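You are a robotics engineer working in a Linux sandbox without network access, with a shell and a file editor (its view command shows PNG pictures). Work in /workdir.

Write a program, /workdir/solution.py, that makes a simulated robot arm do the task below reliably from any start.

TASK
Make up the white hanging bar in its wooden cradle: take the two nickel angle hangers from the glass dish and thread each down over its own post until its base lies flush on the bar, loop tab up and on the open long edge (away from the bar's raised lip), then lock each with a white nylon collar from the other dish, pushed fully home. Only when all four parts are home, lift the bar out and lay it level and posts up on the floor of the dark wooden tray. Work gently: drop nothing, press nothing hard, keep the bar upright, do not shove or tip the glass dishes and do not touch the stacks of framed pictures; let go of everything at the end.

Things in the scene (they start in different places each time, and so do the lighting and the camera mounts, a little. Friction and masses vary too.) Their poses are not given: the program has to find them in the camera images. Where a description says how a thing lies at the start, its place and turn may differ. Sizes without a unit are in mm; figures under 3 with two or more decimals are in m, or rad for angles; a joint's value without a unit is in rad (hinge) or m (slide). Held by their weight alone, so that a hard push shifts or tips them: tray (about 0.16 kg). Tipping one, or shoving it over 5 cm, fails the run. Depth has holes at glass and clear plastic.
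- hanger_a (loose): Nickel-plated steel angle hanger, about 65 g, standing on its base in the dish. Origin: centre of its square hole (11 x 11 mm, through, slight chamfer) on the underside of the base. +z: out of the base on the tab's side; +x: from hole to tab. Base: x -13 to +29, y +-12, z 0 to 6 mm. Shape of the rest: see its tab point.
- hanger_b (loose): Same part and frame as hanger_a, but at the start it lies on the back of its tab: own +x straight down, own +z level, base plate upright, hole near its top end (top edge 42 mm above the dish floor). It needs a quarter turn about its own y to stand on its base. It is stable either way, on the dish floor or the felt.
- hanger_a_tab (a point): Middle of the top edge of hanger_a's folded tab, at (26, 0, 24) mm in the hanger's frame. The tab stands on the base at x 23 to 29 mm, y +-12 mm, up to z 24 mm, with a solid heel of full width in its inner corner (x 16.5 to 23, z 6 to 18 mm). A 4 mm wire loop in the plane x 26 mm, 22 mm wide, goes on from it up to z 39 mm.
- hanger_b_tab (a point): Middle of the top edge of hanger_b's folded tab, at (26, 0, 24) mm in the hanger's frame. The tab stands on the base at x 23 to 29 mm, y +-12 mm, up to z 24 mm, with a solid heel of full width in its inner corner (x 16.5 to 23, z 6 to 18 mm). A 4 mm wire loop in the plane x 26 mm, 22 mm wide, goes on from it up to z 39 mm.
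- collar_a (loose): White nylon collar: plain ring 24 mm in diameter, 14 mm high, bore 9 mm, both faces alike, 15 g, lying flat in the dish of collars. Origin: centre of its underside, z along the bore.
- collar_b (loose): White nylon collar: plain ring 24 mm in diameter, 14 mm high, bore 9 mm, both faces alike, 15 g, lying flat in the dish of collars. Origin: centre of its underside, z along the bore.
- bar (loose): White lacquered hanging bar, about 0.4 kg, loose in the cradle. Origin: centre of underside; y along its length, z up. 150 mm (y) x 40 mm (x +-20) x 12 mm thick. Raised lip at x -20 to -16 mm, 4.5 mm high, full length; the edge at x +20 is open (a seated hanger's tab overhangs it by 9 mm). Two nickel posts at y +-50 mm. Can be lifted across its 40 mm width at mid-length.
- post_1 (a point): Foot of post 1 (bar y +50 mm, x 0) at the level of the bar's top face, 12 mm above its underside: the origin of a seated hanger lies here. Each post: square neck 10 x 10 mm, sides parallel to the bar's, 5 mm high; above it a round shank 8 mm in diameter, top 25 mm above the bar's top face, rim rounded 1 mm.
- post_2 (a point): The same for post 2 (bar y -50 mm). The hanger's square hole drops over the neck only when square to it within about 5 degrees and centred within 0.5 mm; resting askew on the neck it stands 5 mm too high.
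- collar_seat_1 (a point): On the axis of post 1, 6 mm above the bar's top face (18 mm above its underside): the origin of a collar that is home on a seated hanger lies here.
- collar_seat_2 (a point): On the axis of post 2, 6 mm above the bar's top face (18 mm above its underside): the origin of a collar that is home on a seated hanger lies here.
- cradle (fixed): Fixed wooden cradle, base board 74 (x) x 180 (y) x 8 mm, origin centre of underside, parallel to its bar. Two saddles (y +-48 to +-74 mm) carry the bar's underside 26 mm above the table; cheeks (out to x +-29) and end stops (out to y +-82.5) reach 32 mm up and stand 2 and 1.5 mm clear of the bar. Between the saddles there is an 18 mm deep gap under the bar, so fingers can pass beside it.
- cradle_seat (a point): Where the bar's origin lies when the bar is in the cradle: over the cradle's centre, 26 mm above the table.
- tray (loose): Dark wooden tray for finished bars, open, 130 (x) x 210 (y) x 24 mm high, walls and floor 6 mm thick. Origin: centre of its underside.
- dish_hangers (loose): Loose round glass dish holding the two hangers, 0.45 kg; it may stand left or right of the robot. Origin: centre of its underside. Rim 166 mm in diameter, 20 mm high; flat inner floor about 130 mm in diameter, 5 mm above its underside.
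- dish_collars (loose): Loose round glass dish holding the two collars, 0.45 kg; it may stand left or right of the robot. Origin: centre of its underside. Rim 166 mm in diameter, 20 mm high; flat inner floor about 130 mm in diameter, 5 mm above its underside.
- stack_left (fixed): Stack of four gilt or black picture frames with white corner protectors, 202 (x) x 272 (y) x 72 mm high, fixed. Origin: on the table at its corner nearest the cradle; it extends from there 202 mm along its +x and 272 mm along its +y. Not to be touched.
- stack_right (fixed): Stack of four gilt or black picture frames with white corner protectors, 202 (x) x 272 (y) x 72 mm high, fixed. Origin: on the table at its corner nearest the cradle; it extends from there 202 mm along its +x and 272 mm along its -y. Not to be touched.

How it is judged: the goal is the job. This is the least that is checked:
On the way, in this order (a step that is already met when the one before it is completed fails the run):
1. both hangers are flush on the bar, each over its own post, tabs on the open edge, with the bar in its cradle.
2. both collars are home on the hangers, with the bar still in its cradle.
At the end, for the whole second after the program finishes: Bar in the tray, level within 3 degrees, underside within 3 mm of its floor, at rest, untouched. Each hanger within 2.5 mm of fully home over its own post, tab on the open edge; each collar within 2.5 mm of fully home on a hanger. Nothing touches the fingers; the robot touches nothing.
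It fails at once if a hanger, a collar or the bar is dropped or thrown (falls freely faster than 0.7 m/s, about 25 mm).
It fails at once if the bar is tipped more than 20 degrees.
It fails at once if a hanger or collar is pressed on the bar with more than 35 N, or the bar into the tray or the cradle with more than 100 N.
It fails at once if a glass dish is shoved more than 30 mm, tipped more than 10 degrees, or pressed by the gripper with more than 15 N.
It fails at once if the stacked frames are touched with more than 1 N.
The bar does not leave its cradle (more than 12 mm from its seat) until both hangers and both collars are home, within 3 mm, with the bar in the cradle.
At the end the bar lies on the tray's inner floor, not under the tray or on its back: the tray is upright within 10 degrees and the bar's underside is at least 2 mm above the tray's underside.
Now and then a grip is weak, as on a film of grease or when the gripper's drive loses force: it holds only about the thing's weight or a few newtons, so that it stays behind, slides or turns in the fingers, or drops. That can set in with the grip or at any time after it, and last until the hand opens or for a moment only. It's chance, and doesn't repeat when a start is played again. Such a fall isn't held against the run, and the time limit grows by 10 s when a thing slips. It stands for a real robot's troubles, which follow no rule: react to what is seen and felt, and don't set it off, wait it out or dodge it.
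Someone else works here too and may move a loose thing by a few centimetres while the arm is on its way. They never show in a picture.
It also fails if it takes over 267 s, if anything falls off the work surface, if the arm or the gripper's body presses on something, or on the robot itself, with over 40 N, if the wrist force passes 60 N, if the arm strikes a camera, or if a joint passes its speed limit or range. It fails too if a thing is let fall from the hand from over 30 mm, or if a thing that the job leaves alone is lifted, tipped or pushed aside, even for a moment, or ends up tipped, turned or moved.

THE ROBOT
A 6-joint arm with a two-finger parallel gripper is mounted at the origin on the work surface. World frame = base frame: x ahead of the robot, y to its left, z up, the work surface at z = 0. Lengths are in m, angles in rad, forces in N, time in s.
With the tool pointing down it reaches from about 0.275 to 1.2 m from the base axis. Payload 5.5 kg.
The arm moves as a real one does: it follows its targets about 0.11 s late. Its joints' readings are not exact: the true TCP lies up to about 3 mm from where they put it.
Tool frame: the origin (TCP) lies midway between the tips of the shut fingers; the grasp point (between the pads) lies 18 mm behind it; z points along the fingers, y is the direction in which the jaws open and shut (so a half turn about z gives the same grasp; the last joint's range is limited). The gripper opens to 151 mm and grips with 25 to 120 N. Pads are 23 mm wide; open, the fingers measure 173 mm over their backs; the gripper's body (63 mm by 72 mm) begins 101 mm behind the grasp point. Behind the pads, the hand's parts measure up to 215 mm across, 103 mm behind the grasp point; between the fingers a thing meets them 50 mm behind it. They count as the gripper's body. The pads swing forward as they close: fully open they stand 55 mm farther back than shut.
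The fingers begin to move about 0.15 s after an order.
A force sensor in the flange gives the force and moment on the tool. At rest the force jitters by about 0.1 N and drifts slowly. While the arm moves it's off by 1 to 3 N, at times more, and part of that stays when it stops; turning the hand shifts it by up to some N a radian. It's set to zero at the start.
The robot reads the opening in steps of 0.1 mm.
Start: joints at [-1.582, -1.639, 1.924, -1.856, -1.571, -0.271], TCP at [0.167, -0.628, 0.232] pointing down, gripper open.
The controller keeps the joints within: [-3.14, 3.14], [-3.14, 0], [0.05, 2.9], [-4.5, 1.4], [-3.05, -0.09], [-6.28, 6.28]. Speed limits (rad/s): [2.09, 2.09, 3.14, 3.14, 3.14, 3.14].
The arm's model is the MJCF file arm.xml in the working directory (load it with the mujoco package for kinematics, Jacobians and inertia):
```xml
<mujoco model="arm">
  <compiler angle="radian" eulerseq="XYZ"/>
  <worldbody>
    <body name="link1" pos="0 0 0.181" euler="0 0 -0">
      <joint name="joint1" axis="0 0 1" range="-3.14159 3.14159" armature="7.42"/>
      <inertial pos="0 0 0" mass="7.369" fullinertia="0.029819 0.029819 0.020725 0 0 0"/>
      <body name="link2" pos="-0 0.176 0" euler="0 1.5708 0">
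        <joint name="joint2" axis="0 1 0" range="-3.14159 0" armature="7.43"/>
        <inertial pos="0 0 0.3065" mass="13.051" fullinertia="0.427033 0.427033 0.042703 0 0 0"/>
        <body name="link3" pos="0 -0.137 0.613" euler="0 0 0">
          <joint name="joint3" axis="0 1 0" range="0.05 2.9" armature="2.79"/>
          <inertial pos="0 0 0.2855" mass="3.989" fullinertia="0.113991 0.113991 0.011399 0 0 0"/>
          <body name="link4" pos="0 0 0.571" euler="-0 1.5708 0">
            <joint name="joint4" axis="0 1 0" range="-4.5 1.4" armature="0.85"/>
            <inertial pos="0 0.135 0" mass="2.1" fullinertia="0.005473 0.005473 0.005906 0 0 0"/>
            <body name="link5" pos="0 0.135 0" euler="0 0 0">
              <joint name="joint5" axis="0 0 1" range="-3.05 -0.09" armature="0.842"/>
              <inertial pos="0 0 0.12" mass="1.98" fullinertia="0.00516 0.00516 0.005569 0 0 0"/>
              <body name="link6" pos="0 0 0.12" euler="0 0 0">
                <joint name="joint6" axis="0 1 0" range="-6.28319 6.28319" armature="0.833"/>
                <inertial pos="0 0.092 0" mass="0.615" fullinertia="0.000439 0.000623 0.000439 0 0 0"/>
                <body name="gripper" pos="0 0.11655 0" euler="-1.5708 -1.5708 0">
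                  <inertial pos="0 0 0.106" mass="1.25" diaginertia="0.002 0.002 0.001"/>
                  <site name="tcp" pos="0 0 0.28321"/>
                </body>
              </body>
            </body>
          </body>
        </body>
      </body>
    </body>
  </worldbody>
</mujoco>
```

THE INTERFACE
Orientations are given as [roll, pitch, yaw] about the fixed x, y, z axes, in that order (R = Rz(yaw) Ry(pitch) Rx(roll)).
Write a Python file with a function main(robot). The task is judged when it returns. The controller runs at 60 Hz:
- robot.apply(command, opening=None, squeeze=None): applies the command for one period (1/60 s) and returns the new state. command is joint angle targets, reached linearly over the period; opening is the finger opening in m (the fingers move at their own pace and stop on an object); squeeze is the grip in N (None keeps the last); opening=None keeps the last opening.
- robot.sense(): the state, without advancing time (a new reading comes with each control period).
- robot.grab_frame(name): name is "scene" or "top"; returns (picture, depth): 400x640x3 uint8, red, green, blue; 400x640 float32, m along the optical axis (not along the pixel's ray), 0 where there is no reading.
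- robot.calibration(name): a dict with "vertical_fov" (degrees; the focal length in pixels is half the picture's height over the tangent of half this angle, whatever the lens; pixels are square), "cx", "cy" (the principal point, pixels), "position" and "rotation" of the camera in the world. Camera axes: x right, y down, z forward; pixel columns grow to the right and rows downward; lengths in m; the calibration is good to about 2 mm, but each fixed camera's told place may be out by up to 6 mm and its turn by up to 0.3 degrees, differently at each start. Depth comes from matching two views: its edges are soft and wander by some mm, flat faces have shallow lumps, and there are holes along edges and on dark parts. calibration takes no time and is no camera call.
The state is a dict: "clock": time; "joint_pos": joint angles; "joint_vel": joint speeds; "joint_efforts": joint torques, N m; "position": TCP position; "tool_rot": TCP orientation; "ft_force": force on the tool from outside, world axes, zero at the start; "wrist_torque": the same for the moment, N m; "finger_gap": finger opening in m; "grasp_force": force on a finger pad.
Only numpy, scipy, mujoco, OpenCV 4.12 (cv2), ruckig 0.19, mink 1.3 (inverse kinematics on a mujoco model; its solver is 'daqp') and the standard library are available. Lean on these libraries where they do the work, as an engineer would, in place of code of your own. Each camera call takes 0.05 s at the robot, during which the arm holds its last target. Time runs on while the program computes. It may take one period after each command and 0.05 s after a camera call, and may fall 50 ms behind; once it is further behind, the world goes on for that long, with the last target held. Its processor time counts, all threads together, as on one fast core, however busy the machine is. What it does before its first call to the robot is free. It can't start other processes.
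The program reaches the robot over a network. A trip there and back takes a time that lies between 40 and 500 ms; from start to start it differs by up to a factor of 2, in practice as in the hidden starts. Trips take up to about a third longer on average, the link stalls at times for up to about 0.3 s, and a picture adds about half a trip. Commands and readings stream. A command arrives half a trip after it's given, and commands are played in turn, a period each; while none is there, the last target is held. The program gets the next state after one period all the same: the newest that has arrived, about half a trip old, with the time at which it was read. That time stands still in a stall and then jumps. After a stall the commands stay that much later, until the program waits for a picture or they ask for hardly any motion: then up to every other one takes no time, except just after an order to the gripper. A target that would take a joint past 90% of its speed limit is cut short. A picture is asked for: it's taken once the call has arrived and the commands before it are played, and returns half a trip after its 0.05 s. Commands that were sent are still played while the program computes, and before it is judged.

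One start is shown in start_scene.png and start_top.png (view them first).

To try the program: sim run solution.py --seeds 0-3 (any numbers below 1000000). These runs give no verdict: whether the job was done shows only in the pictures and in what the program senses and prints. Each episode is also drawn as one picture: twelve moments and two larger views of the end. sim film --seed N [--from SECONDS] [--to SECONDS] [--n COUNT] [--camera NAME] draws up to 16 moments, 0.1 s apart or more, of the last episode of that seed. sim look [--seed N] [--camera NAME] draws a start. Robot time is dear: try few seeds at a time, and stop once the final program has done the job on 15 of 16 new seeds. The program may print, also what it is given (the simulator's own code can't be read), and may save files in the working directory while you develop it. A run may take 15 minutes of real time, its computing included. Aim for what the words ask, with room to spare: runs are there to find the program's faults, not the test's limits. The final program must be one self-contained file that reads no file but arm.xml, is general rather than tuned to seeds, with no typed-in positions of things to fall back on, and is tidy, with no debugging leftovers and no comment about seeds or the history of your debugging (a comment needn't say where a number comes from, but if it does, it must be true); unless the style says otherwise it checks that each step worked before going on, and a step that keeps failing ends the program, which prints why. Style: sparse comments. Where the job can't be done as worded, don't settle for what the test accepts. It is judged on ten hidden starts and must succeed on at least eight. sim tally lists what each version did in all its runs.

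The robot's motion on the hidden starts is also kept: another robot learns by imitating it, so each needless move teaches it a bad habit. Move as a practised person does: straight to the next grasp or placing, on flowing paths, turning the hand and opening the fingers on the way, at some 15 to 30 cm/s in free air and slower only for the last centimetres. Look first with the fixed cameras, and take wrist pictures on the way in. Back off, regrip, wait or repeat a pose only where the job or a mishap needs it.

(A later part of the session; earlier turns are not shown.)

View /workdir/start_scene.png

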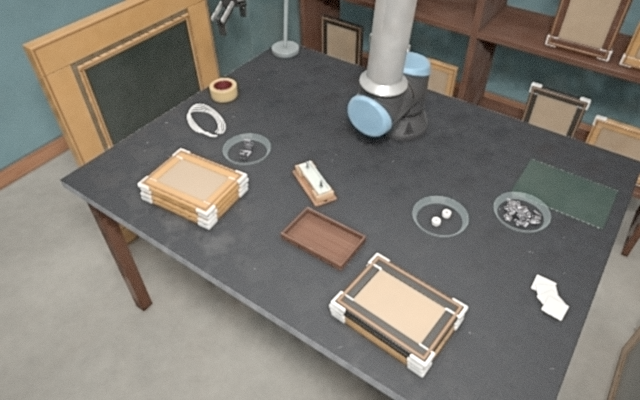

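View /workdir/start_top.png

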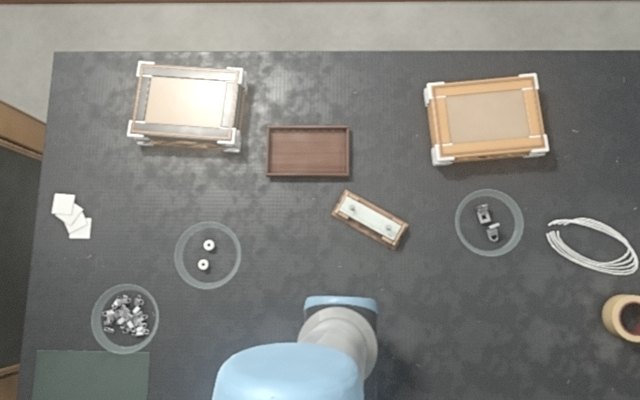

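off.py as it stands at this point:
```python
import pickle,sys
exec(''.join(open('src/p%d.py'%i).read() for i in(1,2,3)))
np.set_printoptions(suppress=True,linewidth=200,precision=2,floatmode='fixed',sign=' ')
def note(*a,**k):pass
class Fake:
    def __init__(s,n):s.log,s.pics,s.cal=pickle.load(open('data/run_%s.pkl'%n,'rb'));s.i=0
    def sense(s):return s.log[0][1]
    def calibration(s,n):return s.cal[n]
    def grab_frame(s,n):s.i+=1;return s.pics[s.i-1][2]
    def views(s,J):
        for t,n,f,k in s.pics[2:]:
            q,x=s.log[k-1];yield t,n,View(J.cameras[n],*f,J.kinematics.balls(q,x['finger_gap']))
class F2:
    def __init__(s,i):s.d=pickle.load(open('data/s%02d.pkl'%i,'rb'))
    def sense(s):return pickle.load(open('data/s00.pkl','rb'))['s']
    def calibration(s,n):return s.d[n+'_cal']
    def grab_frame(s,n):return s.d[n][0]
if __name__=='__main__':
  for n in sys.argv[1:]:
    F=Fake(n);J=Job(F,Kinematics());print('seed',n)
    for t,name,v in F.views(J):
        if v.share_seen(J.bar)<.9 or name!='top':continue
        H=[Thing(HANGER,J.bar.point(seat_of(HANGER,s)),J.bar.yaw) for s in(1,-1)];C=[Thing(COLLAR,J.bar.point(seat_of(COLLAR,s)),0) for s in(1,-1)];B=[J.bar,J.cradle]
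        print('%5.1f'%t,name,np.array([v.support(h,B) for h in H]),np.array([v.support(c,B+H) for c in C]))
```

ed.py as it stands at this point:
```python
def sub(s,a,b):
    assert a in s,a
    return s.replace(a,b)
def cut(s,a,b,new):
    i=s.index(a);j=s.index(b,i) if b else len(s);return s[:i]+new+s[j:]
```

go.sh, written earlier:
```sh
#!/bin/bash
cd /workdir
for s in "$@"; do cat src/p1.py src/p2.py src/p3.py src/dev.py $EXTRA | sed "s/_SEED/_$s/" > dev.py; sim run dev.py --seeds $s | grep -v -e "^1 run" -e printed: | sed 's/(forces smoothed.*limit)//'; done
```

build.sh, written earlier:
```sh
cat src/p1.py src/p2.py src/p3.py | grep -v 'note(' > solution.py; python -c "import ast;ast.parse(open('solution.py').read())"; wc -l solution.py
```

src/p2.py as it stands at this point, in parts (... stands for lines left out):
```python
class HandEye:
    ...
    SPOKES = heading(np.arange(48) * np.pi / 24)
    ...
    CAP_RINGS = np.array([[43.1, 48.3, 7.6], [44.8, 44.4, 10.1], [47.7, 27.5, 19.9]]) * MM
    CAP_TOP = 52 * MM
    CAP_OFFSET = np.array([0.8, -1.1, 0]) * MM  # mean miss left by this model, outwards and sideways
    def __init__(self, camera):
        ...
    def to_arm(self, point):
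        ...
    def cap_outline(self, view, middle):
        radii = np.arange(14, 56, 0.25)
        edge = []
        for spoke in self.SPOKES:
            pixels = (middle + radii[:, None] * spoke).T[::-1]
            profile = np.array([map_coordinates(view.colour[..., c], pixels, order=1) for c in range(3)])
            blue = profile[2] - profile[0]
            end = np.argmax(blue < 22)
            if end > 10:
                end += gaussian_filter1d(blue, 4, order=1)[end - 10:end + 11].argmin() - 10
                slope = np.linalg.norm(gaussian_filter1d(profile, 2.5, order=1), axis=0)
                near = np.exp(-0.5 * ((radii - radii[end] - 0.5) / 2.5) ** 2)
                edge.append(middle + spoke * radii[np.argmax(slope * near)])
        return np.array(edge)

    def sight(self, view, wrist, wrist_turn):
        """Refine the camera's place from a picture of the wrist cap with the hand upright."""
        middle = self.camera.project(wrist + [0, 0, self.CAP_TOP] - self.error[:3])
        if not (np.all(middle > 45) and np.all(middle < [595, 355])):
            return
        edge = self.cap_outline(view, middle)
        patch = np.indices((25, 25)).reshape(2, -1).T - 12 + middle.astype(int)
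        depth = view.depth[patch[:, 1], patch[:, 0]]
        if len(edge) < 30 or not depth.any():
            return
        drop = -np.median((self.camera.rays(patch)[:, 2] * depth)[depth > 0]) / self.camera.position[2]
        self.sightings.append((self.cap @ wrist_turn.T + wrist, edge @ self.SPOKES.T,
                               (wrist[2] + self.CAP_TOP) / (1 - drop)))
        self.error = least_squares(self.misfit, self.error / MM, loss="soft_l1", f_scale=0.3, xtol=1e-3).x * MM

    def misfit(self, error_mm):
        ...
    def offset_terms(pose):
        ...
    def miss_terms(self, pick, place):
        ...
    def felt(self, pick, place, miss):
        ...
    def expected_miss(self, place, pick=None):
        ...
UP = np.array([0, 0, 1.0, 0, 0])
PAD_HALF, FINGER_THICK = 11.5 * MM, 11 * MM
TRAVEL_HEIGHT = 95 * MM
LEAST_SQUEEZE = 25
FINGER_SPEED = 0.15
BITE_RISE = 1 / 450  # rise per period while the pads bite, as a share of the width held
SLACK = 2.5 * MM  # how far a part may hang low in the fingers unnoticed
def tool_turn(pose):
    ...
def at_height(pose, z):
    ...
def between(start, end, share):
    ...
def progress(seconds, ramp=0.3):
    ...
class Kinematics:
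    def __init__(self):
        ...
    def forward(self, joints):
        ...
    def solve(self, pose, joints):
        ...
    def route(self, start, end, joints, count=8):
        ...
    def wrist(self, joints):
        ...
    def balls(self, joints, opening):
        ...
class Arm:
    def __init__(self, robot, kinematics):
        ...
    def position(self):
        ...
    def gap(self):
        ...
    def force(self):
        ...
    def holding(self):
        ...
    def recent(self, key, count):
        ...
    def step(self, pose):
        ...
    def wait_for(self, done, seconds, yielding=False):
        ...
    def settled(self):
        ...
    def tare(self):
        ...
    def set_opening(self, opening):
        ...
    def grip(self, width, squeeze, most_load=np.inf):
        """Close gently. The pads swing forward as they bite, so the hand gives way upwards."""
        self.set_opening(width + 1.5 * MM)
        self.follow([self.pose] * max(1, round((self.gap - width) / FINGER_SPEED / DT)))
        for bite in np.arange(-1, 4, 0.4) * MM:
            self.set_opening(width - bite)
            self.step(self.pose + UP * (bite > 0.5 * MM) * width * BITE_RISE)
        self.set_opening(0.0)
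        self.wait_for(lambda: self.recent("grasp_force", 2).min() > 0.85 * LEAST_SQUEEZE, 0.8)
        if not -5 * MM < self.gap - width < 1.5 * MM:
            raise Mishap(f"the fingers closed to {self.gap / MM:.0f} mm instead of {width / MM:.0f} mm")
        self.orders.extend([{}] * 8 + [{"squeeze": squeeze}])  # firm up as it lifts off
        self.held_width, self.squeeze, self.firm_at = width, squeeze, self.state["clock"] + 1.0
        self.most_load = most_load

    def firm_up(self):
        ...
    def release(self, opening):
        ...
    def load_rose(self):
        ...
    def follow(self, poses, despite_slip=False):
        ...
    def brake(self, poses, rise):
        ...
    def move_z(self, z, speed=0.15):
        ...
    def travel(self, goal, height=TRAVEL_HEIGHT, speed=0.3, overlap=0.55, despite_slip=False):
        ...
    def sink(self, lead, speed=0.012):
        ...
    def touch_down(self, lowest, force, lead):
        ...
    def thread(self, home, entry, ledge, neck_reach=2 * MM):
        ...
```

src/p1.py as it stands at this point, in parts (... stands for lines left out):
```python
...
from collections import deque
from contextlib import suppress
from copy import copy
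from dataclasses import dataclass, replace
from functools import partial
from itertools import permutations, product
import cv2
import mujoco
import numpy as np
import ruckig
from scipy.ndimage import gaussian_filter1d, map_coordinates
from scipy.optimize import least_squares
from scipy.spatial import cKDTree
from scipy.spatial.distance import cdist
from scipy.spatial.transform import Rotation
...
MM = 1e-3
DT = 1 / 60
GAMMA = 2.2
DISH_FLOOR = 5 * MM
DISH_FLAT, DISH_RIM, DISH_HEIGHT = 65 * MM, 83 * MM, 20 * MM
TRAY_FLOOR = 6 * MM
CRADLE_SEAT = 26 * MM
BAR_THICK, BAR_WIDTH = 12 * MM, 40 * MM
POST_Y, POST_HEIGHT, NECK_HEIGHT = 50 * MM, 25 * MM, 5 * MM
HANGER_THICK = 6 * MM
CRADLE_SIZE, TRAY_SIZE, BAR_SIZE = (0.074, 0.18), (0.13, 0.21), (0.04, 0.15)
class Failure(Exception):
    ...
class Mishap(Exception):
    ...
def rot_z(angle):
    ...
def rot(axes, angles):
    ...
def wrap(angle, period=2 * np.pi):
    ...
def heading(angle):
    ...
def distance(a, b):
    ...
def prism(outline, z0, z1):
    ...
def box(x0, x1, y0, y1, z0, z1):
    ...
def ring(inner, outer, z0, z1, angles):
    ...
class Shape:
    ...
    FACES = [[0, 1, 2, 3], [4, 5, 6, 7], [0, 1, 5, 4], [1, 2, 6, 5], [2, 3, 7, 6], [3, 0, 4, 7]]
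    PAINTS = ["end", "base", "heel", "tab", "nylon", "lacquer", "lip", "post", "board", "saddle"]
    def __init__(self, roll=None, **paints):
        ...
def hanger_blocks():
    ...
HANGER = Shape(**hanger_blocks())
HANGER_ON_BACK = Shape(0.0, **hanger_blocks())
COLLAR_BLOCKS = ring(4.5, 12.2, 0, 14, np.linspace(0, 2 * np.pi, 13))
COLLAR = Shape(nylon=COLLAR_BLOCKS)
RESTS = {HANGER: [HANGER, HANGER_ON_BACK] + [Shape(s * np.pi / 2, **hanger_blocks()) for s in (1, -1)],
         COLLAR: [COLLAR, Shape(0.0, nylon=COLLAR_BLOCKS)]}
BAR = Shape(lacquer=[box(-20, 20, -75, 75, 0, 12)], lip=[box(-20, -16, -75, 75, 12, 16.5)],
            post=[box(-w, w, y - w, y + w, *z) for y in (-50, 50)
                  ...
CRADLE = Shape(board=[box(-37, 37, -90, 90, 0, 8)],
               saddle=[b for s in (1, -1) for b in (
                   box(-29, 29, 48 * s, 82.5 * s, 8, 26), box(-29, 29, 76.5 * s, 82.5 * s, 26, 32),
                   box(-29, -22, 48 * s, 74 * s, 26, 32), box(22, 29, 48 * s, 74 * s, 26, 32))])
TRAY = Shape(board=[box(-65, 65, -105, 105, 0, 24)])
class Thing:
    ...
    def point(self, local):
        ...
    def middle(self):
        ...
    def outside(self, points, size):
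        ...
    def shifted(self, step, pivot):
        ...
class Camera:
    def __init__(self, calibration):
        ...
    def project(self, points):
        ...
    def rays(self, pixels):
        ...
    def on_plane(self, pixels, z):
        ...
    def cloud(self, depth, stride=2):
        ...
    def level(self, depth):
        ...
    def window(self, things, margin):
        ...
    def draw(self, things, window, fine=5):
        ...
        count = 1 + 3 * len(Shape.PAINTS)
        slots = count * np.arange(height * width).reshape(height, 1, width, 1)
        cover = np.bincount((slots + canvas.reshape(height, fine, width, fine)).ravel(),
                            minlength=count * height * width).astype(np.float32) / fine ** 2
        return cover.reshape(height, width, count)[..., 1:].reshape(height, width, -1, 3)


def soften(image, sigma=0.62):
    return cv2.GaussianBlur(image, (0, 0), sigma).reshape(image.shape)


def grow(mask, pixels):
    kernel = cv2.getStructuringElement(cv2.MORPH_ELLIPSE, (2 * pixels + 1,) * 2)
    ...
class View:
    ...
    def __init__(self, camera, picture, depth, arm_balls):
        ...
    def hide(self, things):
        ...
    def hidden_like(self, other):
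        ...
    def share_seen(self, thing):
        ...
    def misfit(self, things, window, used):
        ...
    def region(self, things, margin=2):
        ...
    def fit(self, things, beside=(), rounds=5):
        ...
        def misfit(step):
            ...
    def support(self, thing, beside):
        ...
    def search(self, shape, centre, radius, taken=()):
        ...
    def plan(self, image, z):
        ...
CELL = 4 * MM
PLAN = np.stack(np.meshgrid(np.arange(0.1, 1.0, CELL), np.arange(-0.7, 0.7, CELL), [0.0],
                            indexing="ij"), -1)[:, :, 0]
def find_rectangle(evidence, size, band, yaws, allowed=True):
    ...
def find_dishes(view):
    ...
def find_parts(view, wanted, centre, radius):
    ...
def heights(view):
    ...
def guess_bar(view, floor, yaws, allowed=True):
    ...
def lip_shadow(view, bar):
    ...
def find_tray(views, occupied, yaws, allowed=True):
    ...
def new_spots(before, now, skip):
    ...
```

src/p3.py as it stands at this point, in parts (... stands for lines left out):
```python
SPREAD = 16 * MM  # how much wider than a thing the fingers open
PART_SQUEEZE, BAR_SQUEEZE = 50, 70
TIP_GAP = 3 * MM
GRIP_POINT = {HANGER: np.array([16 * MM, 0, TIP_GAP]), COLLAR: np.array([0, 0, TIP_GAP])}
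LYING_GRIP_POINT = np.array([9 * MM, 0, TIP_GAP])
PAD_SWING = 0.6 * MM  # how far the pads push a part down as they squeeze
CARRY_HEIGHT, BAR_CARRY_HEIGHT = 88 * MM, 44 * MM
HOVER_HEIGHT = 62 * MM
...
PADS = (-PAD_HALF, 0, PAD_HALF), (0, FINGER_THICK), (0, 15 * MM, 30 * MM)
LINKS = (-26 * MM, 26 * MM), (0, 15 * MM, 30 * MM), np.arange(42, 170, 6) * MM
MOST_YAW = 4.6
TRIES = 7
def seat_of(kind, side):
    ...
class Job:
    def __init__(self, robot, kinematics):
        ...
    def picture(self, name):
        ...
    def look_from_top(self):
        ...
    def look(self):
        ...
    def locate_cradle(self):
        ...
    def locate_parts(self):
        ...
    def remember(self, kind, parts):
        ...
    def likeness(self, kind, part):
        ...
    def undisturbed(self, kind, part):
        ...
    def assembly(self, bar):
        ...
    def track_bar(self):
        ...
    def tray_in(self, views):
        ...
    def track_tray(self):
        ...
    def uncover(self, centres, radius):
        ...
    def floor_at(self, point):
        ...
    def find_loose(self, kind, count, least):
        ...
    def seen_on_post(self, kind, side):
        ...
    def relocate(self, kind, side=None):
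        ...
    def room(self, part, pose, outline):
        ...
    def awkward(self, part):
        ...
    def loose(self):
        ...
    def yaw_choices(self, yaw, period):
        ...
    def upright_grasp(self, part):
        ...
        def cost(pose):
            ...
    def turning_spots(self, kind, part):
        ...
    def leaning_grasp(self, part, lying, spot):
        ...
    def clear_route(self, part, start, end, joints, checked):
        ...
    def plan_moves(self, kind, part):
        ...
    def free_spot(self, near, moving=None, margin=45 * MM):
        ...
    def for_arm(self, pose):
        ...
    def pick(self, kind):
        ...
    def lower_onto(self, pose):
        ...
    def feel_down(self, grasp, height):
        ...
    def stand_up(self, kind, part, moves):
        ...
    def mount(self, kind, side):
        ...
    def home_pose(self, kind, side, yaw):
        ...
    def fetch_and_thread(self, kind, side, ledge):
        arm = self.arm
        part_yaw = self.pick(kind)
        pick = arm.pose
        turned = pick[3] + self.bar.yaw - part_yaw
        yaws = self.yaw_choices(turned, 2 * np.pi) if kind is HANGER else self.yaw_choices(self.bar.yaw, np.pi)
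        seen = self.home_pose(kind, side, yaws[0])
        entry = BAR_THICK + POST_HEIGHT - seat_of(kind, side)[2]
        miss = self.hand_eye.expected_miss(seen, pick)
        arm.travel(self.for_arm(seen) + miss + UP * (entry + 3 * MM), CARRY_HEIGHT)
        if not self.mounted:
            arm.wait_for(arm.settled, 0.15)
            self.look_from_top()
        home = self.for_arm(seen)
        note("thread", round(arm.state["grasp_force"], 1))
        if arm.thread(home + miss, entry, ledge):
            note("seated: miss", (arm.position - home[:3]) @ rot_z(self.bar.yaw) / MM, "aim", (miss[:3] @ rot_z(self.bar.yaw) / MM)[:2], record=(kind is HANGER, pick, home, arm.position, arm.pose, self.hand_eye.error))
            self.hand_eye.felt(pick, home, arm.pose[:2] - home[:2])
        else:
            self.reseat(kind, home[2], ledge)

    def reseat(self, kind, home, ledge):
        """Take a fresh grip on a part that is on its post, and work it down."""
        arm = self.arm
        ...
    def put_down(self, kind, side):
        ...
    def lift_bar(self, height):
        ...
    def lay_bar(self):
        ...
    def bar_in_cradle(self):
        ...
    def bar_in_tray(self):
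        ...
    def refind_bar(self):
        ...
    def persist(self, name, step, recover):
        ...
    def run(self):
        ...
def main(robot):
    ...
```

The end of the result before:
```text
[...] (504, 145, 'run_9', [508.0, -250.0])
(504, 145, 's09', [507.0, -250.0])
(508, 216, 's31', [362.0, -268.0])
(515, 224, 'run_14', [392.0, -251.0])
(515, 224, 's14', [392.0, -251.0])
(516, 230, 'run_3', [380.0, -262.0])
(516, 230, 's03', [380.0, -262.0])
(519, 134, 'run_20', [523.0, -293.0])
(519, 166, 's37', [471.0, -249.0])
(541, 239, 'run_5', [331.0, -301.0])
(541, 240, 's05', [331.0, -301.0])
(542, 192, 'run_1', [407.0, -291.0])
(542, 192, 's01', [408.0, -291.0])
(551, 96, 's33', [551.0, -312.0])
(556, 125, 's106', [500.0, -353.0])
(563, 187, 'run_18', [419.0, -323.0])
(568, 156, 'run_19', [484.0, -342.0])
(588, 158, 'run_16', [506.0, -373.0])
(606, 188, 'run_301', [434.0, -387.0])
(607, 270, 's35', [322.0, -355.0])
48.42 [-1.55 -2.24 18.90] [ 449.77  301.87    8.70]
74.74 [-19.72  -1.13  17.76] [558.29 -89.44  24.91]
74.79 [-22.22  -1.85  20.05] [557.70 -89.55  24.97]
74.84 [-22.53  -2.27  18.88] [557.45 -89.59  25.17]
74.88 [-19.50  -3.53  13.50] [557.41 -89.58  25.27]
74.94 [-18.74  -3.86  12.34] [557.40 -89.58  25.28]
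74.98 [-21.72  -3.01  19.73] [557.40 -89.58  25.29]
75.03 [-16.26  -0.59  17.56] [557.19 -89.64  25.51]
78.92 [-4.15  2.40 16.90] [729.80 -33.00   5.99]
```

```bash
cd /workdir && cat > t14.py <<'E'
from off import *
F=Fake(301)
for q,x in F.log:
    if 48.2<x['clock']<48.7:print(round(x['clock'],3),x['ft_force'],x['position']/MM,round(x['finger_gap']/MM,1),round(x['grasp_force'],1))
for n in (301,202,207,20,21,19,18,17,16):
    F=Fake(n)
    L=[x for q,x in F.log];L=[x for x,y in zip(L[1:],L) if x['clock']>y['clock']]
    fz=np.array([x['ft_force'][2] for x in L]);d=np.array([x['position'][2]<.025 and x['position'][0]<.62 for x in L])
    s=np.convolve(fz,[.3,.4,.3],'same')*d
    o=[]
    for k in range(4):
        i=s.argmax();o.append((round(L[i]['clock'],1),round(float(fz[i-1:i+2].max()),1),round(float(s[i]),1)));s[max(0,i-30):i+30]=0
    print(n,o)
E
python t14.py
```

```text
48.217 [ 2.64 -0.67  0.03] [ 449.93  301.92    8.51] 21.6 24.9
48.225 [ 2.87 -0.97  0.09] [ 449.93  301.91    8.51] 21.6 24.9
48.242 [ 2.84 -0.93  0.40] [ 449.92  301.91    8.51] 21.6 24.9
48.258 [ 2.82 -1.06  0.45] [ 449.91  301.91    8.51] 21.6 24.9
48.283 [ 2.74 -1.09  0.24] [ 449.91  301.91    8.51] 21.6 24.9
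48.292 [ 2.89 -0.76  0.43] [ 449.90  301.91    8.50] 21.6 24.9
48.292 [ 2.89 -0.76  0.43] [ 449.90  301.91    8.50] 21.6 24.9
48.308 [ 2.76 -0.77  0.22] [ 449.90  301.91    8.51] 21.6 24.9
48.333 [ 2.99 -0.96  0.05] [ 449.90  301.91    8.50] 21.6 24.9
48.358 [ 2.86 -0.87  0.26] [ 449.89  301.90    8.51] 21.6 24.9
48.375 [ 2.85 -1.02 -0.14] [ 449.88  301.90    8.53] 21.6 24.9
48.392 [ 2.81 -0.92 -0.30] [ 449.86  301.89    8.57] 21.6 24.9
48.4 [ 2.58 -0.71 -0.24] [ 449.84  301.89    8.60] 21.6 24.9
48.417 [-1.55 -2.24 18.90] [ 449.77  301.87    8.70] 19.8 48.6
48.442 [ 3.21 -1.02 -0.24] [ 449.92  301.91    9.15] 19.4 50.6
48.458 [ 3.02 -1.12 -0.67] [ 449.87  301.89    9.45] 19.4 50.5
48.475 [ 3.24 -0.58 -0.54] [ 449.80  301.87    9.88] 19.4 50.5
48.5 [ 2.94 -1.60 -1.15] [ 449.69  301.83   10.80] 19.4 50.5
48.508 [ 3.54 -1.83 -0.76] [ 449.66  301.82   11.19] 19.4 50.5
48.525 [ 3.76 -1.36 -1.47] [ 449.60  301.81   12.10] 19.4 50.6
48.533 [ 3.79 -1.12 -1.99] [ 449.58  301.80   12.62] 19.4 50.6
48.55 [ 3.07 -1.73 -2.06] [ 449.54  301.79   13.81] 19.4 50.6
48.575 [ 3.06 -2.00 -2.26] [ 449.50  301.78   15.95] 19.4 50.6
48.592 [ 3.74 -1.84 -2.88] [ 449.49  301.77   17.62] 19.4 50.6
48.617 [ 3.60 -1.99 -1.95] [ 449.48  301.77   20.48] 19.4 50.6
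48.633 [ 3.56 -1.98 -1.44] [ 449.48  301.76   22.63] 19.4 50.6
48.642 [ 3.95 -1.61 -1.45] [ 449.48  301.77   23.77] 19.4 50.6
48.658 [ 2.75 -1.73 -1.56] [ 449.49  301.77   26.20] 19.4 50.6
48.675 [ 3.27 -1.09 -1.90] [ 449.50  301.77   28.79] 19.4 50.6
48.692 [ 3.77 -1.04 -0.88] [ 449.53  301.78   31.53] 19.4 50.6
301 [(74.8, 21.9, 21.1), (33.6, 10.5, 9.9), (48.4, 18.9, 7.4), (36.2, 14.7, 5.6)]
202 [(48.4, 15.5, 5.8), (24.1, 5.4, 5.2), (8.2, 12.1, 4.0), (22.7, 1.4, 1.3)]
207 [(43.7, 16.3, 6.1), (34.7, 15.4, 5.9), (22.4, 3.9, 3.4), (18.5, 7.6, 2.5)]
20 [(43.5, 24.3, 10.3), (20.3, 9.1, 9.0), (21.3, 4.7, 4.3), (19.6, 4.1, 4.1)]
21 [(45.7, 10.2, 9.7), (35.7, 5.4, 5.2), (26.3, 2.7, 2.4), (44.6, 2.3, 2.1)]
19 [(167.0, 19.7, 15.0), (155.7, 24.1, 14.8), (105.3, 28.6, 13.0), (133.2, 19.5, 10.1)]
18 [(78.5, 24.3, 10.2), (88.8, 17.4, 7.2), (31.7, 7.4, 7.1), (38.1, 7.1, 6.8)]
17 [(65.9, 20.3, 19.3), (61.4, 17.4, 16.8), (19.0, 6.6, 6.3), (20.9, 11.0, 5.5)]
16 [(42.7, 24.5, 9.7), (23.4, 18.1, 7.1), (17.4, 9.9, 5.1), (16.9, 3.4, 3.3)]
```

```bash
cd /workdir && cat > t14.py <<'E'
from off import *
R=[]
for n in (301,202,207,20,21,19,18,17,16,15,14,13):
    F=Fake(n)
    L=[x for q,x in F.log];L=[x for x,y in zip(L[1:],L) if x['clock']>y['clock']]
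    for i in range(10,len(L)-3):
        if 24<L[i-8]['grasp_force']<26 and 24<L[i-1]['grasp_force']<27 and 45<L[i+1]['grasp_force']<56 and L[i]['grasp_force']>27:
            R.append((round((L[i]['position'][2]-L[i-8]['position'][2])/MM,2),round(max(x['ft_force'][2] for x in L[i-1:i+3])-L[i-3]['ft_force'][2],1),n))
for r in sorted(R):print(*r,end=' | ')
E
python t14.py
```

```text
-0.22 22.2 18 | -0.18 34.8 19 | -0.15 12.5 19 | 0.15 6.1 19 | 0.16 8.0 18 | 0.16 10.1 17 | 0.16 23.3 18 | 0.16 23.6 20 | 0.16 23.7 16 | 0.17 23.8 19 | 0.18 8.6 301 | 0.18 14.9 19 | 0.19 7.4 16 | 0.19 10.0 301 | 0.19 13.7 14 | 0.19 15.0 301 | 0.19 17.2 14 | 0.19 18.9 19 | 0.19 19.0 301 | 0.2 7.5 13 | 0.2 7.7 15 | 0.2 14.4 18 | 0.2 16.4 207 | 0.2 16.6 18 | 0.2 16.7 202 | 0.2 16.9 207 | 0.2 17.1 18 | 0.2 17.9 14 | 0.2 19.0 16 | 0.21 8.6 207 | 0.21 10.3 14 | 0.21 10.3 17 | 0.21 13.1 202 | 0.22 0.0 18 | 0.29 1.9 20 | 0.3 0.4 18 | 0.3 0.9 13 | 0.3 4.0 21 | 0.31 -0.4 17 | 0.31 0.4 18 | 0.31 0.7 13 | 0.31 0.7 21 | 0.31 0.8 19 | 0.31 0.9 14 | 0.31 0.9 20 | 0.31 1.1 13 | 0.31 1.1 20 | 0.31 1.3 21 | 0.31 1.4 301 | 0.31 1.6 19 | 0.31 1.8 21 | 0.32 0.7 15 | 0.32 0.8 15 | 0.32 1.2 17 | 0.32 1.3 16 | 0.32 1.3 202 | 0.32 1.3 207 | 0.32 1.4 15 | 0.32 1.4 17 | 0.32 1.4 202 | 0.32 1.6 15 | 0.34 4.9 202 | 0.39 1.0 16 | 0.46 1.2 17 | 0.47 0.3 20 | 0.48 1.0 21 | 2.27 0.4 207 | 2.3 0.1 13 |
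```

```bash
cd /workdir && python - <<'E'
from ed import *
s=open('src/p2.py').read()
s=sub(s,"""        self.orders.extend([{}] * 8 + [{"squeeze": squeeze}])  # firm up as it lifts off
""","""        rising = [{"squeeze": force} for force in np.linspace(LEAST_SQUEEZE, squeeze, 5)]
        self.orders.extend([{}] * 10 + rising)  # firm up as it lifts off
""")
s=sub(s,"""            if end > 10:
""","""            if end > 10 and in_picture(middle + spoke * radii[end], 4):
""")
s=sub(s,"""        if not (np.all(middle > 45) and np.all(middle < [595, 355])):
""","""        if not in_picture(middle, 13):
""")
s=sub(s,"len(edge) < 30","len(edge) < 24")
open('src/p2.py','w').write(s)
s=open('src/p1.py').read()
s=sub(s,"""def soften(""","""def in_picture(pixel, margin):
    return np.all(pixel > margin) and np.all(pixel + margin < [639, 399])


def soften(""")
open('src/p1.py','w').write(s)
s=open('src/p3.py').read()
s=sub(s,"""        arm.travel(self.for_arm(seen) + miss + UP * (entry + 3 * MM), CARRY_HEIGHT)
        if not self.mounted:
            arm.wait_for(arm.settled, 0.15)
            self.look_from_top()
        home = self.for_arm(seen)
""","""        home = self.for_arm(seen)
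        arm.travel(home + miss + UP * (entry + 3 * MM), CARRY_HEIGHT)
        if not self.mounted:  # a second sighting also tells how far along the pads the pick was off
            aimed = self.for_arm(pick)
            arm.wait_for(arm.settled, 0.15)
            self.look_from_top()
            home = self.for_arm(seen)
            home[:2] += (aimed - self.for_arm(pick))[:2] @ heading(pick[3]) * heading(home[3])
            if distance(home, arm.pose) > 3 * MM:
                arm.travel(at_height(home, arm.pose[2]), arm.pose[2])
""")
open('src/p3.py','w').write(s)
E
python t12.py 301; bash build.sh;  ./go.sh 301 35 2>&1 | grep -v "tray \[\|likeness\|loose" | tail -60; sed -i 's/for n in (.*/for n in (301,35):/' t14.py; python t14.py
```

```text
bar [556.18 -92.97  26.00] 0.15619560204041977 [(array([ 452.78, -359.71,    5.00]), np.float64(1.0584955725734315)), (array([ 433.91, -386.61,    5.00]), np.float64(4.30780513156187)), (array([ 438.03,  348.53,    5.00]), np.float64(0.0)), (array([ 449.43,  299.24,    5.00]), np.float64(0.0))]
3.4 single [-1.59  4.66 -7.93 -0.19] [-2.90  4.08  0.00] all [-1.59  4.66 -7.93 -0.19] [-2.90  4.08  0.00] 12.871140959875849
7.6 single [-0.90  4.59 -6.92  0.36] [-1.91  4.07  0.00] all [-0.57  5.50 -7.17 -3.13] [-1.99  4.03  0.00] 5.4504546716458435
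46.5 single [ 0.21  4.79 -7.13  0.06] [-0.89  4.21  0.00] all [-0.58  5.41 -7.21 -3.04] [-2.01  3.98  0.00] 13.525680502901594
62.4 single [ 0.38  4.36 -6.45  0.11] [-0.55  3.74  0.00] all [-0.56  5.37 -7.22 -3.13] [-2.00  3.91  0.00] 13.198995619150278
76.9 single [-1.89  4.16 -4.69  0.60] [-2.35  3.52  0.00] all [-0.56  5.37 -7.22 -3.13] [-2.00  3.91  0.00] 32.23515980985536
1421 solution.py
seed 301: ran (67.91 s, 1.39 s of it while the program computed)
  peaks : {'wrist_N': 12.63, 'joint_speed': 0.63}; upsets: ['tray was moved 23 mm at 6.7 s']
    7.6 thread 52.1
    10.6   stuck 4.9
    11.9 seated: miss [ 0.28 -0.03  0.11] aim [0. 0.]
    20.7 stood at [0.42] [1.06 0.52] [ 1.06 -1.05]
    25.1 thread 52.0
    26.4   stuck 25.0
    33.4   stuck 4.9
    35.8 seated: miss [ 4.2  -1.11  0.15] aim [-0.08  0.11]
    43.0 thread 52.4
    44.1   stuck 19.0
    46.5 seated: miss [ 0.26 -0.97  0.3 ] aim [ 0.12 -0.74]
    53.8 thread 52.4
    56.9 seated: miss [ 0.4  -0.79  0.24] aim [ 0.28 -0.52]
    57.2 bar yaws [np.float64(1.7269919288353168), np.float64(-1.4146007247544763), np.float64(-4.556193378344269)] 0.15799366781466584 0.15619560204042002 0.0
    60.0 WEAK 18.64510014653206
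    65.3 bar down 0.26225559692036327
    The bar is made up and lies in the tray.
seed 301 drawn, picture: /workdir/pics/film_108_301.png
seed 35: ran (98.1 s, 3.19 s of it while the program computed)
  peaks : {'wrist_N': 17.04, 'joint_speed': 0.63}; upsets: ['tray was moved 22 mm at 20.6 s']
    5.3 WEAK 16.33220477728173
    5.6 mishap
    first hanger: it slipped in the fingers
    21.5 thread 52.2
    24.3   stuck 5.0
    27.1 seated: miss [-0.94  0.41  0.17] aim [0. 0.]
    35.8 stood at [1.33] [0.62 0.52] [ 0.62 -1.05]
    38.3 WEAK 8.748653931543231
    38.7 mishap
    second hanger: it slipped in the fingers
    52.4 thread 52.0
    55.4   stuck 5.0
    57.5 seated: miss [0.36 0.11 0.11] aim [-0.52  0.43]
    62.4 WEAK 13.371688497718424
    62.7 mishap
    first collar: it slipped in the fingers
    75.2 thread 52.5
    76.3   stuck 19.2
    78.9 seated: miss [ 0.04 -0.64  0.35] aim [-0.14  0.33]
    85.6 thread 52.3
    88.5 seated: miss [ 0.07 -0.15  0.25] aim [-0.11  0.06]
    88.8 bar yaws [np.float64(1.75614174303144), np.float64(-1.385450910558353), np.float64(-4.527043564148146)] 0.1860952038847274 0.18534541623654327 0.08726646259971647
    95.4 bar down 0.2501824447180487
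    The bar is made up and lies in the tray.
seed 35 drawn, picture: /workdir/pics/film_109_35.png
1.3 -0.0 35 |
```

```bash
cd /workdir && python - <<'E'
from ed import *
s=open('src/p2.py').read()
s=sub(s,"""        rising = [{"squeeze": force} for force in np.linspace(LEAST_SQUEEZE, squeeze, 5)]
        self.orders.extend([{}] * 10 + rising)  # firm up as it lifts off
""","""        self.orders.extend([{}] * 12 + [{"squeeze": squeeze}])  # firm up as it lifts off
""")
open('src/p2.py','w').write(s)
E
python - <<'E'
from off import *
F=Fake(301)
for q,x in F.log[::4]:
    if 15.0<x['clock']<23.8:print('%.2f'%x['clock'],x['ft_force'],x['position']/MM,x['tool_rot'],round(x['finger_gap']/MM,1),round(x['grasp_force'],1))
E
sim film --seed 301 --from 19.5 --to 23 --n 6 --camera scene
```

```text
15.02 [ 3.37 -2.43  1.59] [ 456.02 -343.64   65.40] [ 3.14  0.52  1.06] 40.0 0.0
15.09 [ 3.81 -2.49  2.63] [ 456.05 -343.67   59.58] [ 3.14  0.52  1.06] 40.0 0.0
15.15 [ 3.28 -1.87  1.27] [ 456.07 -343.67   53.44] [ 3.14  0.52  1.06] 40.0 0.0
15.22 [ 4.21 -2.15  1.33] [ 456.02 -343.65   45.10] [ 3.14  0.52  1.06] 40.0 0.0
15.28 [ 4.96 -1.82  0.83] [ 455.92 -343.58   36.34] [ 3.14  0.52  1.06] 40.0 0.0
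15.36 [ 2.95 -3.19  0.40] [ 455.75 -343.47   27.83] [-3.14  0.52  1.06] 40.0 0.0
15.42 [ 4.35 -2.41  0.38] [ 455.71 -343.44   22.37] [-3.14  0.52  1.06] 40.0 0.0
15.48 [ 3.21 -1.90  0.58] [ 455.66 -343.42   17.78] [-3.14  0.52  1.06] 40.0 0.0
15.55 [ 4.22 -2.59  0.06] [ 455.61 -343.39   15.04] [-3.14  0.52  1.06] 40.0 0.0
15.62 [ 3.73 -2.20  0.20] [ 455.64 -343.41   13.97] [-3.14  0.52  1.06] 40.0 0.0
15.68 [ 3.95 -2.37  0.73] [ 455.72 -343.46   13.73] [-3.14  0.52  1.06] 40.0 0.0
15.75 [ 3.95 -2.32  0.58] [ 455.78 -343.50   13.72] [-3.14  0.52  1.06] 34.9 0.0
15.82 [ 3.63 -2.23  0.63] [ 455.80 -343.50   13.77] [-3.14  0.52  1.06] 25.7 0.0
15.89 [ 3.41 -2.10  0.94] [ 455.82 -343.53   13.97] [ 3.14  0.52  1.06] 23.7 6.0
15.95 [ 3.48 -1.77  1.35] [ 455.84 -343.53   14.14] [ 3.14  0.52  1.06] 22.6 17.4
16.02 [ 3.42 -2.52  0.84] [ 455.87 -343.56   14.26] [ 3.14  0.52  1.06] 22.0 24.7
16.08 [ 3.33 -2.40  1.04] [ 455.85 -343.55   14.26] [ 3.14  0.52  1.06] 22.0 24.7
16.16 [ 3.71 -2.78  0.85] [ 455.85 -343.54   14.27] [ 3.14  0.52  1.06] 22.0 24.7
16.22 [ 3.30 -2.14 -0.51] [ 455.78 -343.48   14.38] [-3.14  0.52  1.06] 22.0 24.7
16.28 [ 3.57 -2.13 -1.34] [ 455.65 -343.38   15.49] [-3.14  0.52  1.06] 21.0 35.2
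16.35 [ 3.46 -2.72 -1.02] [ 455.55 -343.32   18.67] [-3.14  0.52  1.06] 19.4 52.6
16.42 [ 3.52 -2.80 -0.97] [ 455.61 -343.31   23.69] [-3.14  0.52  1.06] 19.4 52.6
16.49 [ 4.11 -1.27 -1.01] [ 455.69 -343.36   29.84] [-3.14  0.52  1.06] 19.4 52.6
16.55 [ 4.14 -1.51 -0.51] [ 455.73 -343.34   33.52] [-3.14  0.50  1.06] 19.4 52.7
16.62 [ 4.08 -0.37 -0.49] [ 455.60 -343.29   35.85] [-3.14  0.47  1.06] 19.4 52.7
16.68 [ 4.43 -1.36 -0.82] [ 455.34 -343.24   36.26] [-3.14  0.44  1.06] 19.4 52.7
16.74 [ 4.64 -0.29 -0.48] [ 454.92 -343.22   36.32] [-3.14  0.39  1.06] 19.4 52.7
16.82 [ 3.96 -1.01  0.08] [ 454.47 -343.34   36.35] [-3.14  0.32  1.06] 19.4 52.7
16.89 [ 4.74 -0.22 -0.22] [ 454.03 -343.53   36.42] [-3.14  0.25  1.06] 19.4 52.7
16.95 [ 4.29 -1.35 -0.19] [ 453.69 -343.63   36.46] [-3.14  0.19  1.06] 19.4 52.7
17.02 [ 4.43 -0.68  0.00] [ 453.26 -343.72   36.49] [-3.14  0.11  1.06] 19.4 52.7
17.08 [ 5.10 -0.12 -0.65] [ 452.93 -343.76   36.50] [-3.14  0.05  1.06] 19.4 52.7
17.16 [ 5.85  0.68 -1.09] [ 452.52 -343.80   36.51] [-3.14 -0.02  1.06] 19.4 52.7
17.22 [ 5.21  0.87 -0.49] [ 452.19 -343.84   36.51] [-3.14 -0.08  1.06] 19.4 52.7
17.28 [ 5.20  1.88 -0.61] [ 451.82 -343.86   36.47] [-3.14 -0.14  1.06] 19.4 52.7
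17.35 [ 6.39  1.45 -0.71] [ 451.46 -343.91   36.52] [-3.14 -0.21  1.06] 19.4 52.7
17.42 [ 5.74  1.35 -0.61] [ 451.10 -343.95   36.55] [-3.14 -0.28  1.06] 19.4 52.7
17.48 [ 6.78  1.06  0.09] [ 450.74 -344.00   36.57] [-3.14 -0.34  1.06] 19.4 52.7
17.55 [ 6.46  2.13  0.35] [ 450.38 -344.05   36.59] [-3.14 -0.41  1.06] 19.4 52.7
17.62 [ 5.95  2.67  0.95] [ 449.97 -344.11   36.62] [-3.14 -0.49  1.06] 19.4 52.7
17.69 [ 7.10  1.98  0.66] [ 449.61 -344.16   36.64] [-3.14 -0.55  1.06] 19.4 52.7
17.75 [ 6.24  1.74  1.47] [ 449.29 -344.22   36.66] [-3.14 -0.61  1.06] 19.4 52.7
17.82 [ 6.30  3.46  1.55] [ 448.89 -344.28   36.69] [-3.14 -0.69  1.06] 19.4 52.7
17.89 [ 7.51  3.05  1.80] [ 448.53 -344.34   36.71] [-3.14 -0.75  1.06] 19.4 52.7
17.95 [ 6.42  3.03  1.31] [ 448.21 -344.40   36.73] [-3.14 -0.81  1.06] 19.4 52.7
18.02 [ 7.62  3.51  1.89] [ 447.84 -344.48   36.73] [-3.14 -0.88  1.06] 19.4 52.7
18.08 [ 7.15  3.02  1.67] [ 447.47 -344.59   36.67] [-3.14 -0.94  1.06] 19.4 52.7
18.15 [ 5.88  2.50 -0.27] [ 447.15 -344.73   36.53] [-3.14 -0.98  1.06] 19.4 52.7
18.19 [ 7.04  3.97  1.87] [ 447.04 -344.77   36.46] [-3.14 -1.00  1.06] 19.4 52.7
18.28 [ 6.86  3.72  2.40] [ 446.97 -344.91   35.50] [-3.14 -1.03  1.06] 19.4 52.7
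18.36 [ 6.60  3.16  2.19] [ 446.94 -345.02   32.38] [-3.14 -1.04  1.06] 19.4 52.7
18.42 [ 7.33  3.40  2.20] [ 446.94 -344.92   29.03] [-3.14 -1.05  1.06] 19.4 52.7
18.48 [ 7.69  3.39  1.87] [ 446.95 -344.77   25.46] [-3.14 -1.05  1.06] 19.4 52.7
18.55 [ 7.89  4.48  2.52] [ 446.94 -344.64   23.34] [-3.14 -1.05  1.06] 19.4 52.7
18.62 [ 7.44  4.19  2.77] [ 446.96 -344.64   22.61] [-3.14 -1.05  1.06] 19.4 52.7
18.68 [ 7.46  4.12  3.07] [ 446.98 -344.69   22.44] [-3.14 -1.05  1.06] 19.4 52.7
18.74 [ 7.56  3.97  3.18] [ 446.99 -344.72   22.42] [-3.14 -1.05  1.06] 19.4 52.7
18.82 [ 7.27  4.02  3.42] [ 447.00 -344.75   22.40] [-3.14 -1.05  1.06] 19.4 52.7
18.87 [ 7.86  4.51  3.54] [ 447.00 -344.77   22.27] [ 3.14 -1.05  1.06] 19.4 52.7
18.95 [ 7.68  4.34  3.19] [ 447.00 -344.74   21.97] [-3.14 -1.05  1.06] 19.4 52.7
19.02 [ 7.76  4.06  3.12] [ 447.00 -344.74   21.85] [-3.14 -1.05  1.06] 19.4 52.7
19.08 [ 8.18  4.44  2.94] [ 447.00 -344.75   21.66] [ 3.14 -1.05  1.06] 19.4 52.7
19.15 [ 8.22  4.45  3.17] [ 447.00 -344.75   21.46] [-3.14 -1.05  1.06] 19.4 52.7
19.23 [ 8.04  4.13  3.42] [ 447.00 -344.75   21.27] [-3.14 -1.05  1.06] 19.4 52.7
19.28 [ 8.30  4.32  3.16] [ 447.00 -344.75   21.11] [-3.14 -1.05  1.06] 19.4 52.7
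19.33 [ 8.05  4.32  3.01] [ 447.00 -344.75   20.97] [-3.14 -1.05  1.06] 19.4 52.7
19.42 [ 7.95  4.65  2.99] [ 447.00 -344.75   20.74] [-3.14 -1.05  1.06] 19.4 52.7
19.48 [ 8.13  4.60  2.90] [ 447.00 -344.75   20.57] [-3.14 -1.05  1.06] 19.4 52.7
19.54 [ 8.07  4.67  2.79] [ 447.00 -344.75   20.42] [-3.14 -1.05  1.06] 19.4 52.7
19.62 [ 7.82  4.37  2.60] [ 447.00 -344.75   20.21] [-3.14 -1.05  1.06] 19.4 52.7
19.68 [ 7.65  4.87  2.91] [ 447.00 -344.75   20.03] [-3.14 -1.05  1.06] 19.4 52.7
19.75 [ 7.93  4.59  2.86] [ 447.00 -344.75   19.86] [-3.14 -1.05  1.06] 19.4 52.7
19.82 [ 7.71  4.61  2.76] [ 447.00 -344.75   19.67] [-3.14 -1.05  1.06] 19.4 52.7
19.88 [ 7.75  4.42  2.95] [ 447.00 -344.75   19.48] [-3.14 -1.05  1.06] 19.4 52.7
19.95 [ 7.57  3.69  3.17] [ 447.00 -344.75   19.31] [-3.14 -1.05  1.06] 19.4 52.7
20.02 [ 7.32  3.94  3.04] [ 447.00 -344.75   19.14] [-3.14 -1.05  1.06] 19.4 52.7
20.09 [ 7.74  4.01  2.55] [ 447.00 -344.75   18.93] [-3.14 -1.05  1.06] 19.4 52.7
20.14 [ 7.31  4.41  2.68] [ 447.00 -344.75   18.79] [-3.14 -1.05  1.06] 19.4 52.7
20.23 [ 7.38  4.09  2.42] [ 447.00 -344.75   18.57] [-3.14 -1.05  1.06] 19.4 52.7
20.28 [ 7.33  4.05  2.60] [ 447.00 -344.75   18.41] [-3.14 -1.05  1.06] 19.4 52.7
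20.35 [ 7.62  4.15  2.59] [ 447.00 -344.75   18.22] [-3.14 -1.05  1.06] 19.4 52.7
20.42 [ 7.59  4.16  2.38] [ 447.00 -344.75   18.05] [-3.14 -1.05  1.06] 19.4 52.7
20.48 [ 7.23  4.16  2.26] [ 447.00 -344.75   17.87] [-3.14 -1.05  1.06] 19.4 52.7
20.55 [ 7.11  4.12  2.36] [ 447.00 -344.75   17.69] [-3.14 -1.05  1.06] 19.4 52.7
20.61 [ 7.23  4.29  2.37] [ 447.00 -344.75   17.53] [-3.14 -1.05  1.06] 19.4 52.7
20.68 [ 6.90  4.21  5.95] [ 447.02 -344.74   17.38] [-3.14 -1.05  1.06] 19.4 52.9
20.76 [ 6.20  4.13  9.22] [ 447.05 -344.74   17.30] [-3.14 -1.05  1.06] 19.4 53.0
20.82 [  6.28   3.74  10.78] [ 447.08 -344.75   17.27] [-3.14 -1.05  1.06] 19.4 53.1
20.89 [ 7.51  4.13  5.55] [ 447.06 -344.74   17.41] [-3.14 -1.05  1.06] 19.4 52.8
20.95 [ 7.42  3.53  2.86] [ 447.05 -344.76   17.42] [ 3.14 -1.05  1.06] 21.0 36.2
21.02 [ 7.33  3.67  3.50] [ 447.01 -344.77   17.37] [ 3.14 -1.05  1.06] 31.0 0.0
21.09 [ 7.40  3.46  3.50] [ 447.02 -344.77   17.37] [ 3.14 -1.05  1.06] 39.8 0.0
21.16 [ 7.15  3.76  3.38] [ 447.02 -344.76   17.38] [ 3.14 -1.05  1.06] 40.0 0.0
21.20 [ 7.22  3.84  3.57] [ 447.02 -344.75   17.41] [-3.14 -1.05  1.06] 40.0 0.0
21.28 [ 7.61  3.87  2.53] [ 446.98 -344.70   17.78] [-3.14 -1.04  1.06] 40.0 0.0
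21.36 [ 7.05  3.80  1.68] [ 446.90 -344.82   18.03] [-3.14 -1.03  1.06] 40.0 0.0
21.41 [ 7.00  3.92  1.64] [ 446.82 -344.84   18.01] [-3.14 -1.01  1.06] 40.0 0.0
21.48 [ 6.62  3.44  1.92] [ 446.69 -345.03   17.95] [-3.14 -0.97  1.06] 40.0 0.0
21.55 [ 6.46  2.39  1.13] [ 446.57 -345.20   17.90] [-3.14 -0.92  1.06] 40.0 0.0
21.57 [ 6.69  2.24  0.85] [ 446.54 -345.25   17.91] [-3.14 -0.91  1.06] 40.0 0.0
21.57 [ 6.69  2.24  0.85] [ 446.54 -345.25   17.91] [-3.14 -0.91  1.06] 40.0 0.0
21.76 [ 7.42  4.66  4.04] [ 446.67 -345.55   18.78] [ 3.14 -0.75  1.06] 40.0 0.0
21.82 [ 5.19  0.76 -0.37] [ 446.64 -345.62   18.81] [ 3.14 -0.74  1.06] 40.0 0.0
21.88 [ 5.85  0.42 -0.09] [ 446.15 -345.95   18.08] [-3.14 -0.71  1.06] 40.0 0.0
21.95 [ 6.54  1.83  1.21] [ 445.96 -346.26   17.87] [-3.14 -0.65  1.06] 40.0 0.0
22.02 [ 6.08  2.21  1.08] [ 445.88 -346.42   17.94] [-3.14 -0.58  1.06] 40.0 0.0
22.07 [ 6.80  2.79  0.40] [ 445.81 -346.53   18.00] [-3.14 -0.53  1.06] 40.0 0.0
22.15 [ 6.67  0.93  0.73] [ 445.68 -346.73   18.04] [-3.14 -0.45  1.06] 40.0 0.0
22.22 [ 4.92  2.04  0.47] [ 445.55 -346.96   18.04] [-3.14 -0.39  1.06] 40.0 0.0
22.29 [ 5.90  0.90  0.53] [ 445.40 -347.22   18.03] [-3.14 -0.31  1.06] 40.0 0.0
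22.35 [ 6.27  0.06  0.45] [ 445.27 -347.43   18.02] [-3.14 -0.25  1.06] 40.0 0.0
22.43 [ 6.00  1.08  0.59] [ 445.13 -347.69   18.03] [-3.14 -0.18  1.06] 40.0 0.0
22.48 [ 6.88  1.94  0.71] [ 445.07 -347.83   17.96] [-3.14 -0.13  1.06] 40.0 0.0
22.54 [ 5.22  1.98  0.27] [ 445.10 -347.96   17.30] [-3.14 -0.08  1.06] 40.0 0.0
22.62 [ 5.68  1.50  1.22] [ 445.15 -348.07   14.46] [-3.14 -0.03  1.06] 40.0 0.0
22.68 [ 6.11  2.00  0.11] [ 445.13 -348.06   11.78] [-3.14 -0.02  1.06] 40.0 0.0
22.75 [ 5.22  0.42 -0.42] [ 444.99 -347.93    9.29] [-3.14 -0.01  1.06] 40.0 0.0
22.82 [ 5.69  0.32  0.16] [ 444.93 -348.01    8.23] [-3.14 -0.00  1.06] 40.0 0.0
22.88 [ 5.33 -0.03  0.43] [ 444.94 -348.21    8.00] [-3.14 -0.00  1.06] 39.4 0.0
22.95 [ 5.31 -0.25  0.10] [ 444.94 -348.34    7.98] [-3.14 -0.00  1.06] 29.6 0.0
23.02 [ 4.92  0.36  0.10] [ 444.94 -348.41    8.11] [-3.14 -0.00  1.06] 24.4 0.4
23.08 [ 5.02  0.71  1.01] [ 444.95 -348.46    8.31] [ 3.14  0.00  1.06] 23.3 13.9
23.15 [ 4.88 -0.00 -0.36] [ 444.96 -348.49    8.47] [ 3.14  0.00  1.06] 22.6 24.7
23.22 [ 5.35  0.18 -0.07] [ 444.93 -348.44    8.46] [-3.14 -0.00  1.06] 22.6 24.8
23.27 [ 5.32  0.01  0.03] [ 444.92 -348.43    8.46] [-3.14 -0.00  1.06] 22.6 24.8
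23.34 [ 5.26  0.04  0.08] [ 444.92 -348.43    8.46] [-3.14 -0.00  1.06] 22.6 24.8
23.43 [ 5.14 -0.02 -0.69] [ 444.90 -348.40    8.52] [-3.14 -0.00  1.06] 22.6 24.8
23.48 [ 5.44  0.10 -2.06] [ 444.81 -348.28    9.10] [-3.14 -0.00  1.06] 22.6 24.8
23.56 [ 5.30  0.66 -2.97] [ 444.71 -348.15   12.02] [-3.14 -0.00  1.06] 20.9 51.9
23.62 [ 4.81 -1.14 -2.79] [ 444.66 -348.08   16.70] [-3.14 -0.00  1.06] 20.9 51.9
23.68 [ 5.15 -0.46 -2.91] [ 444.65 -348.07   24.90] [-3.14 -0.00  1.06] 20.9 51.9
23.75 [ 5.18 -1.08 -3.14] [ 444.71 -348.15   35.84] [-3.14 -0.00  1.06] 20.9 51.9
picture: /workdir/pics/part_12_301.png
```

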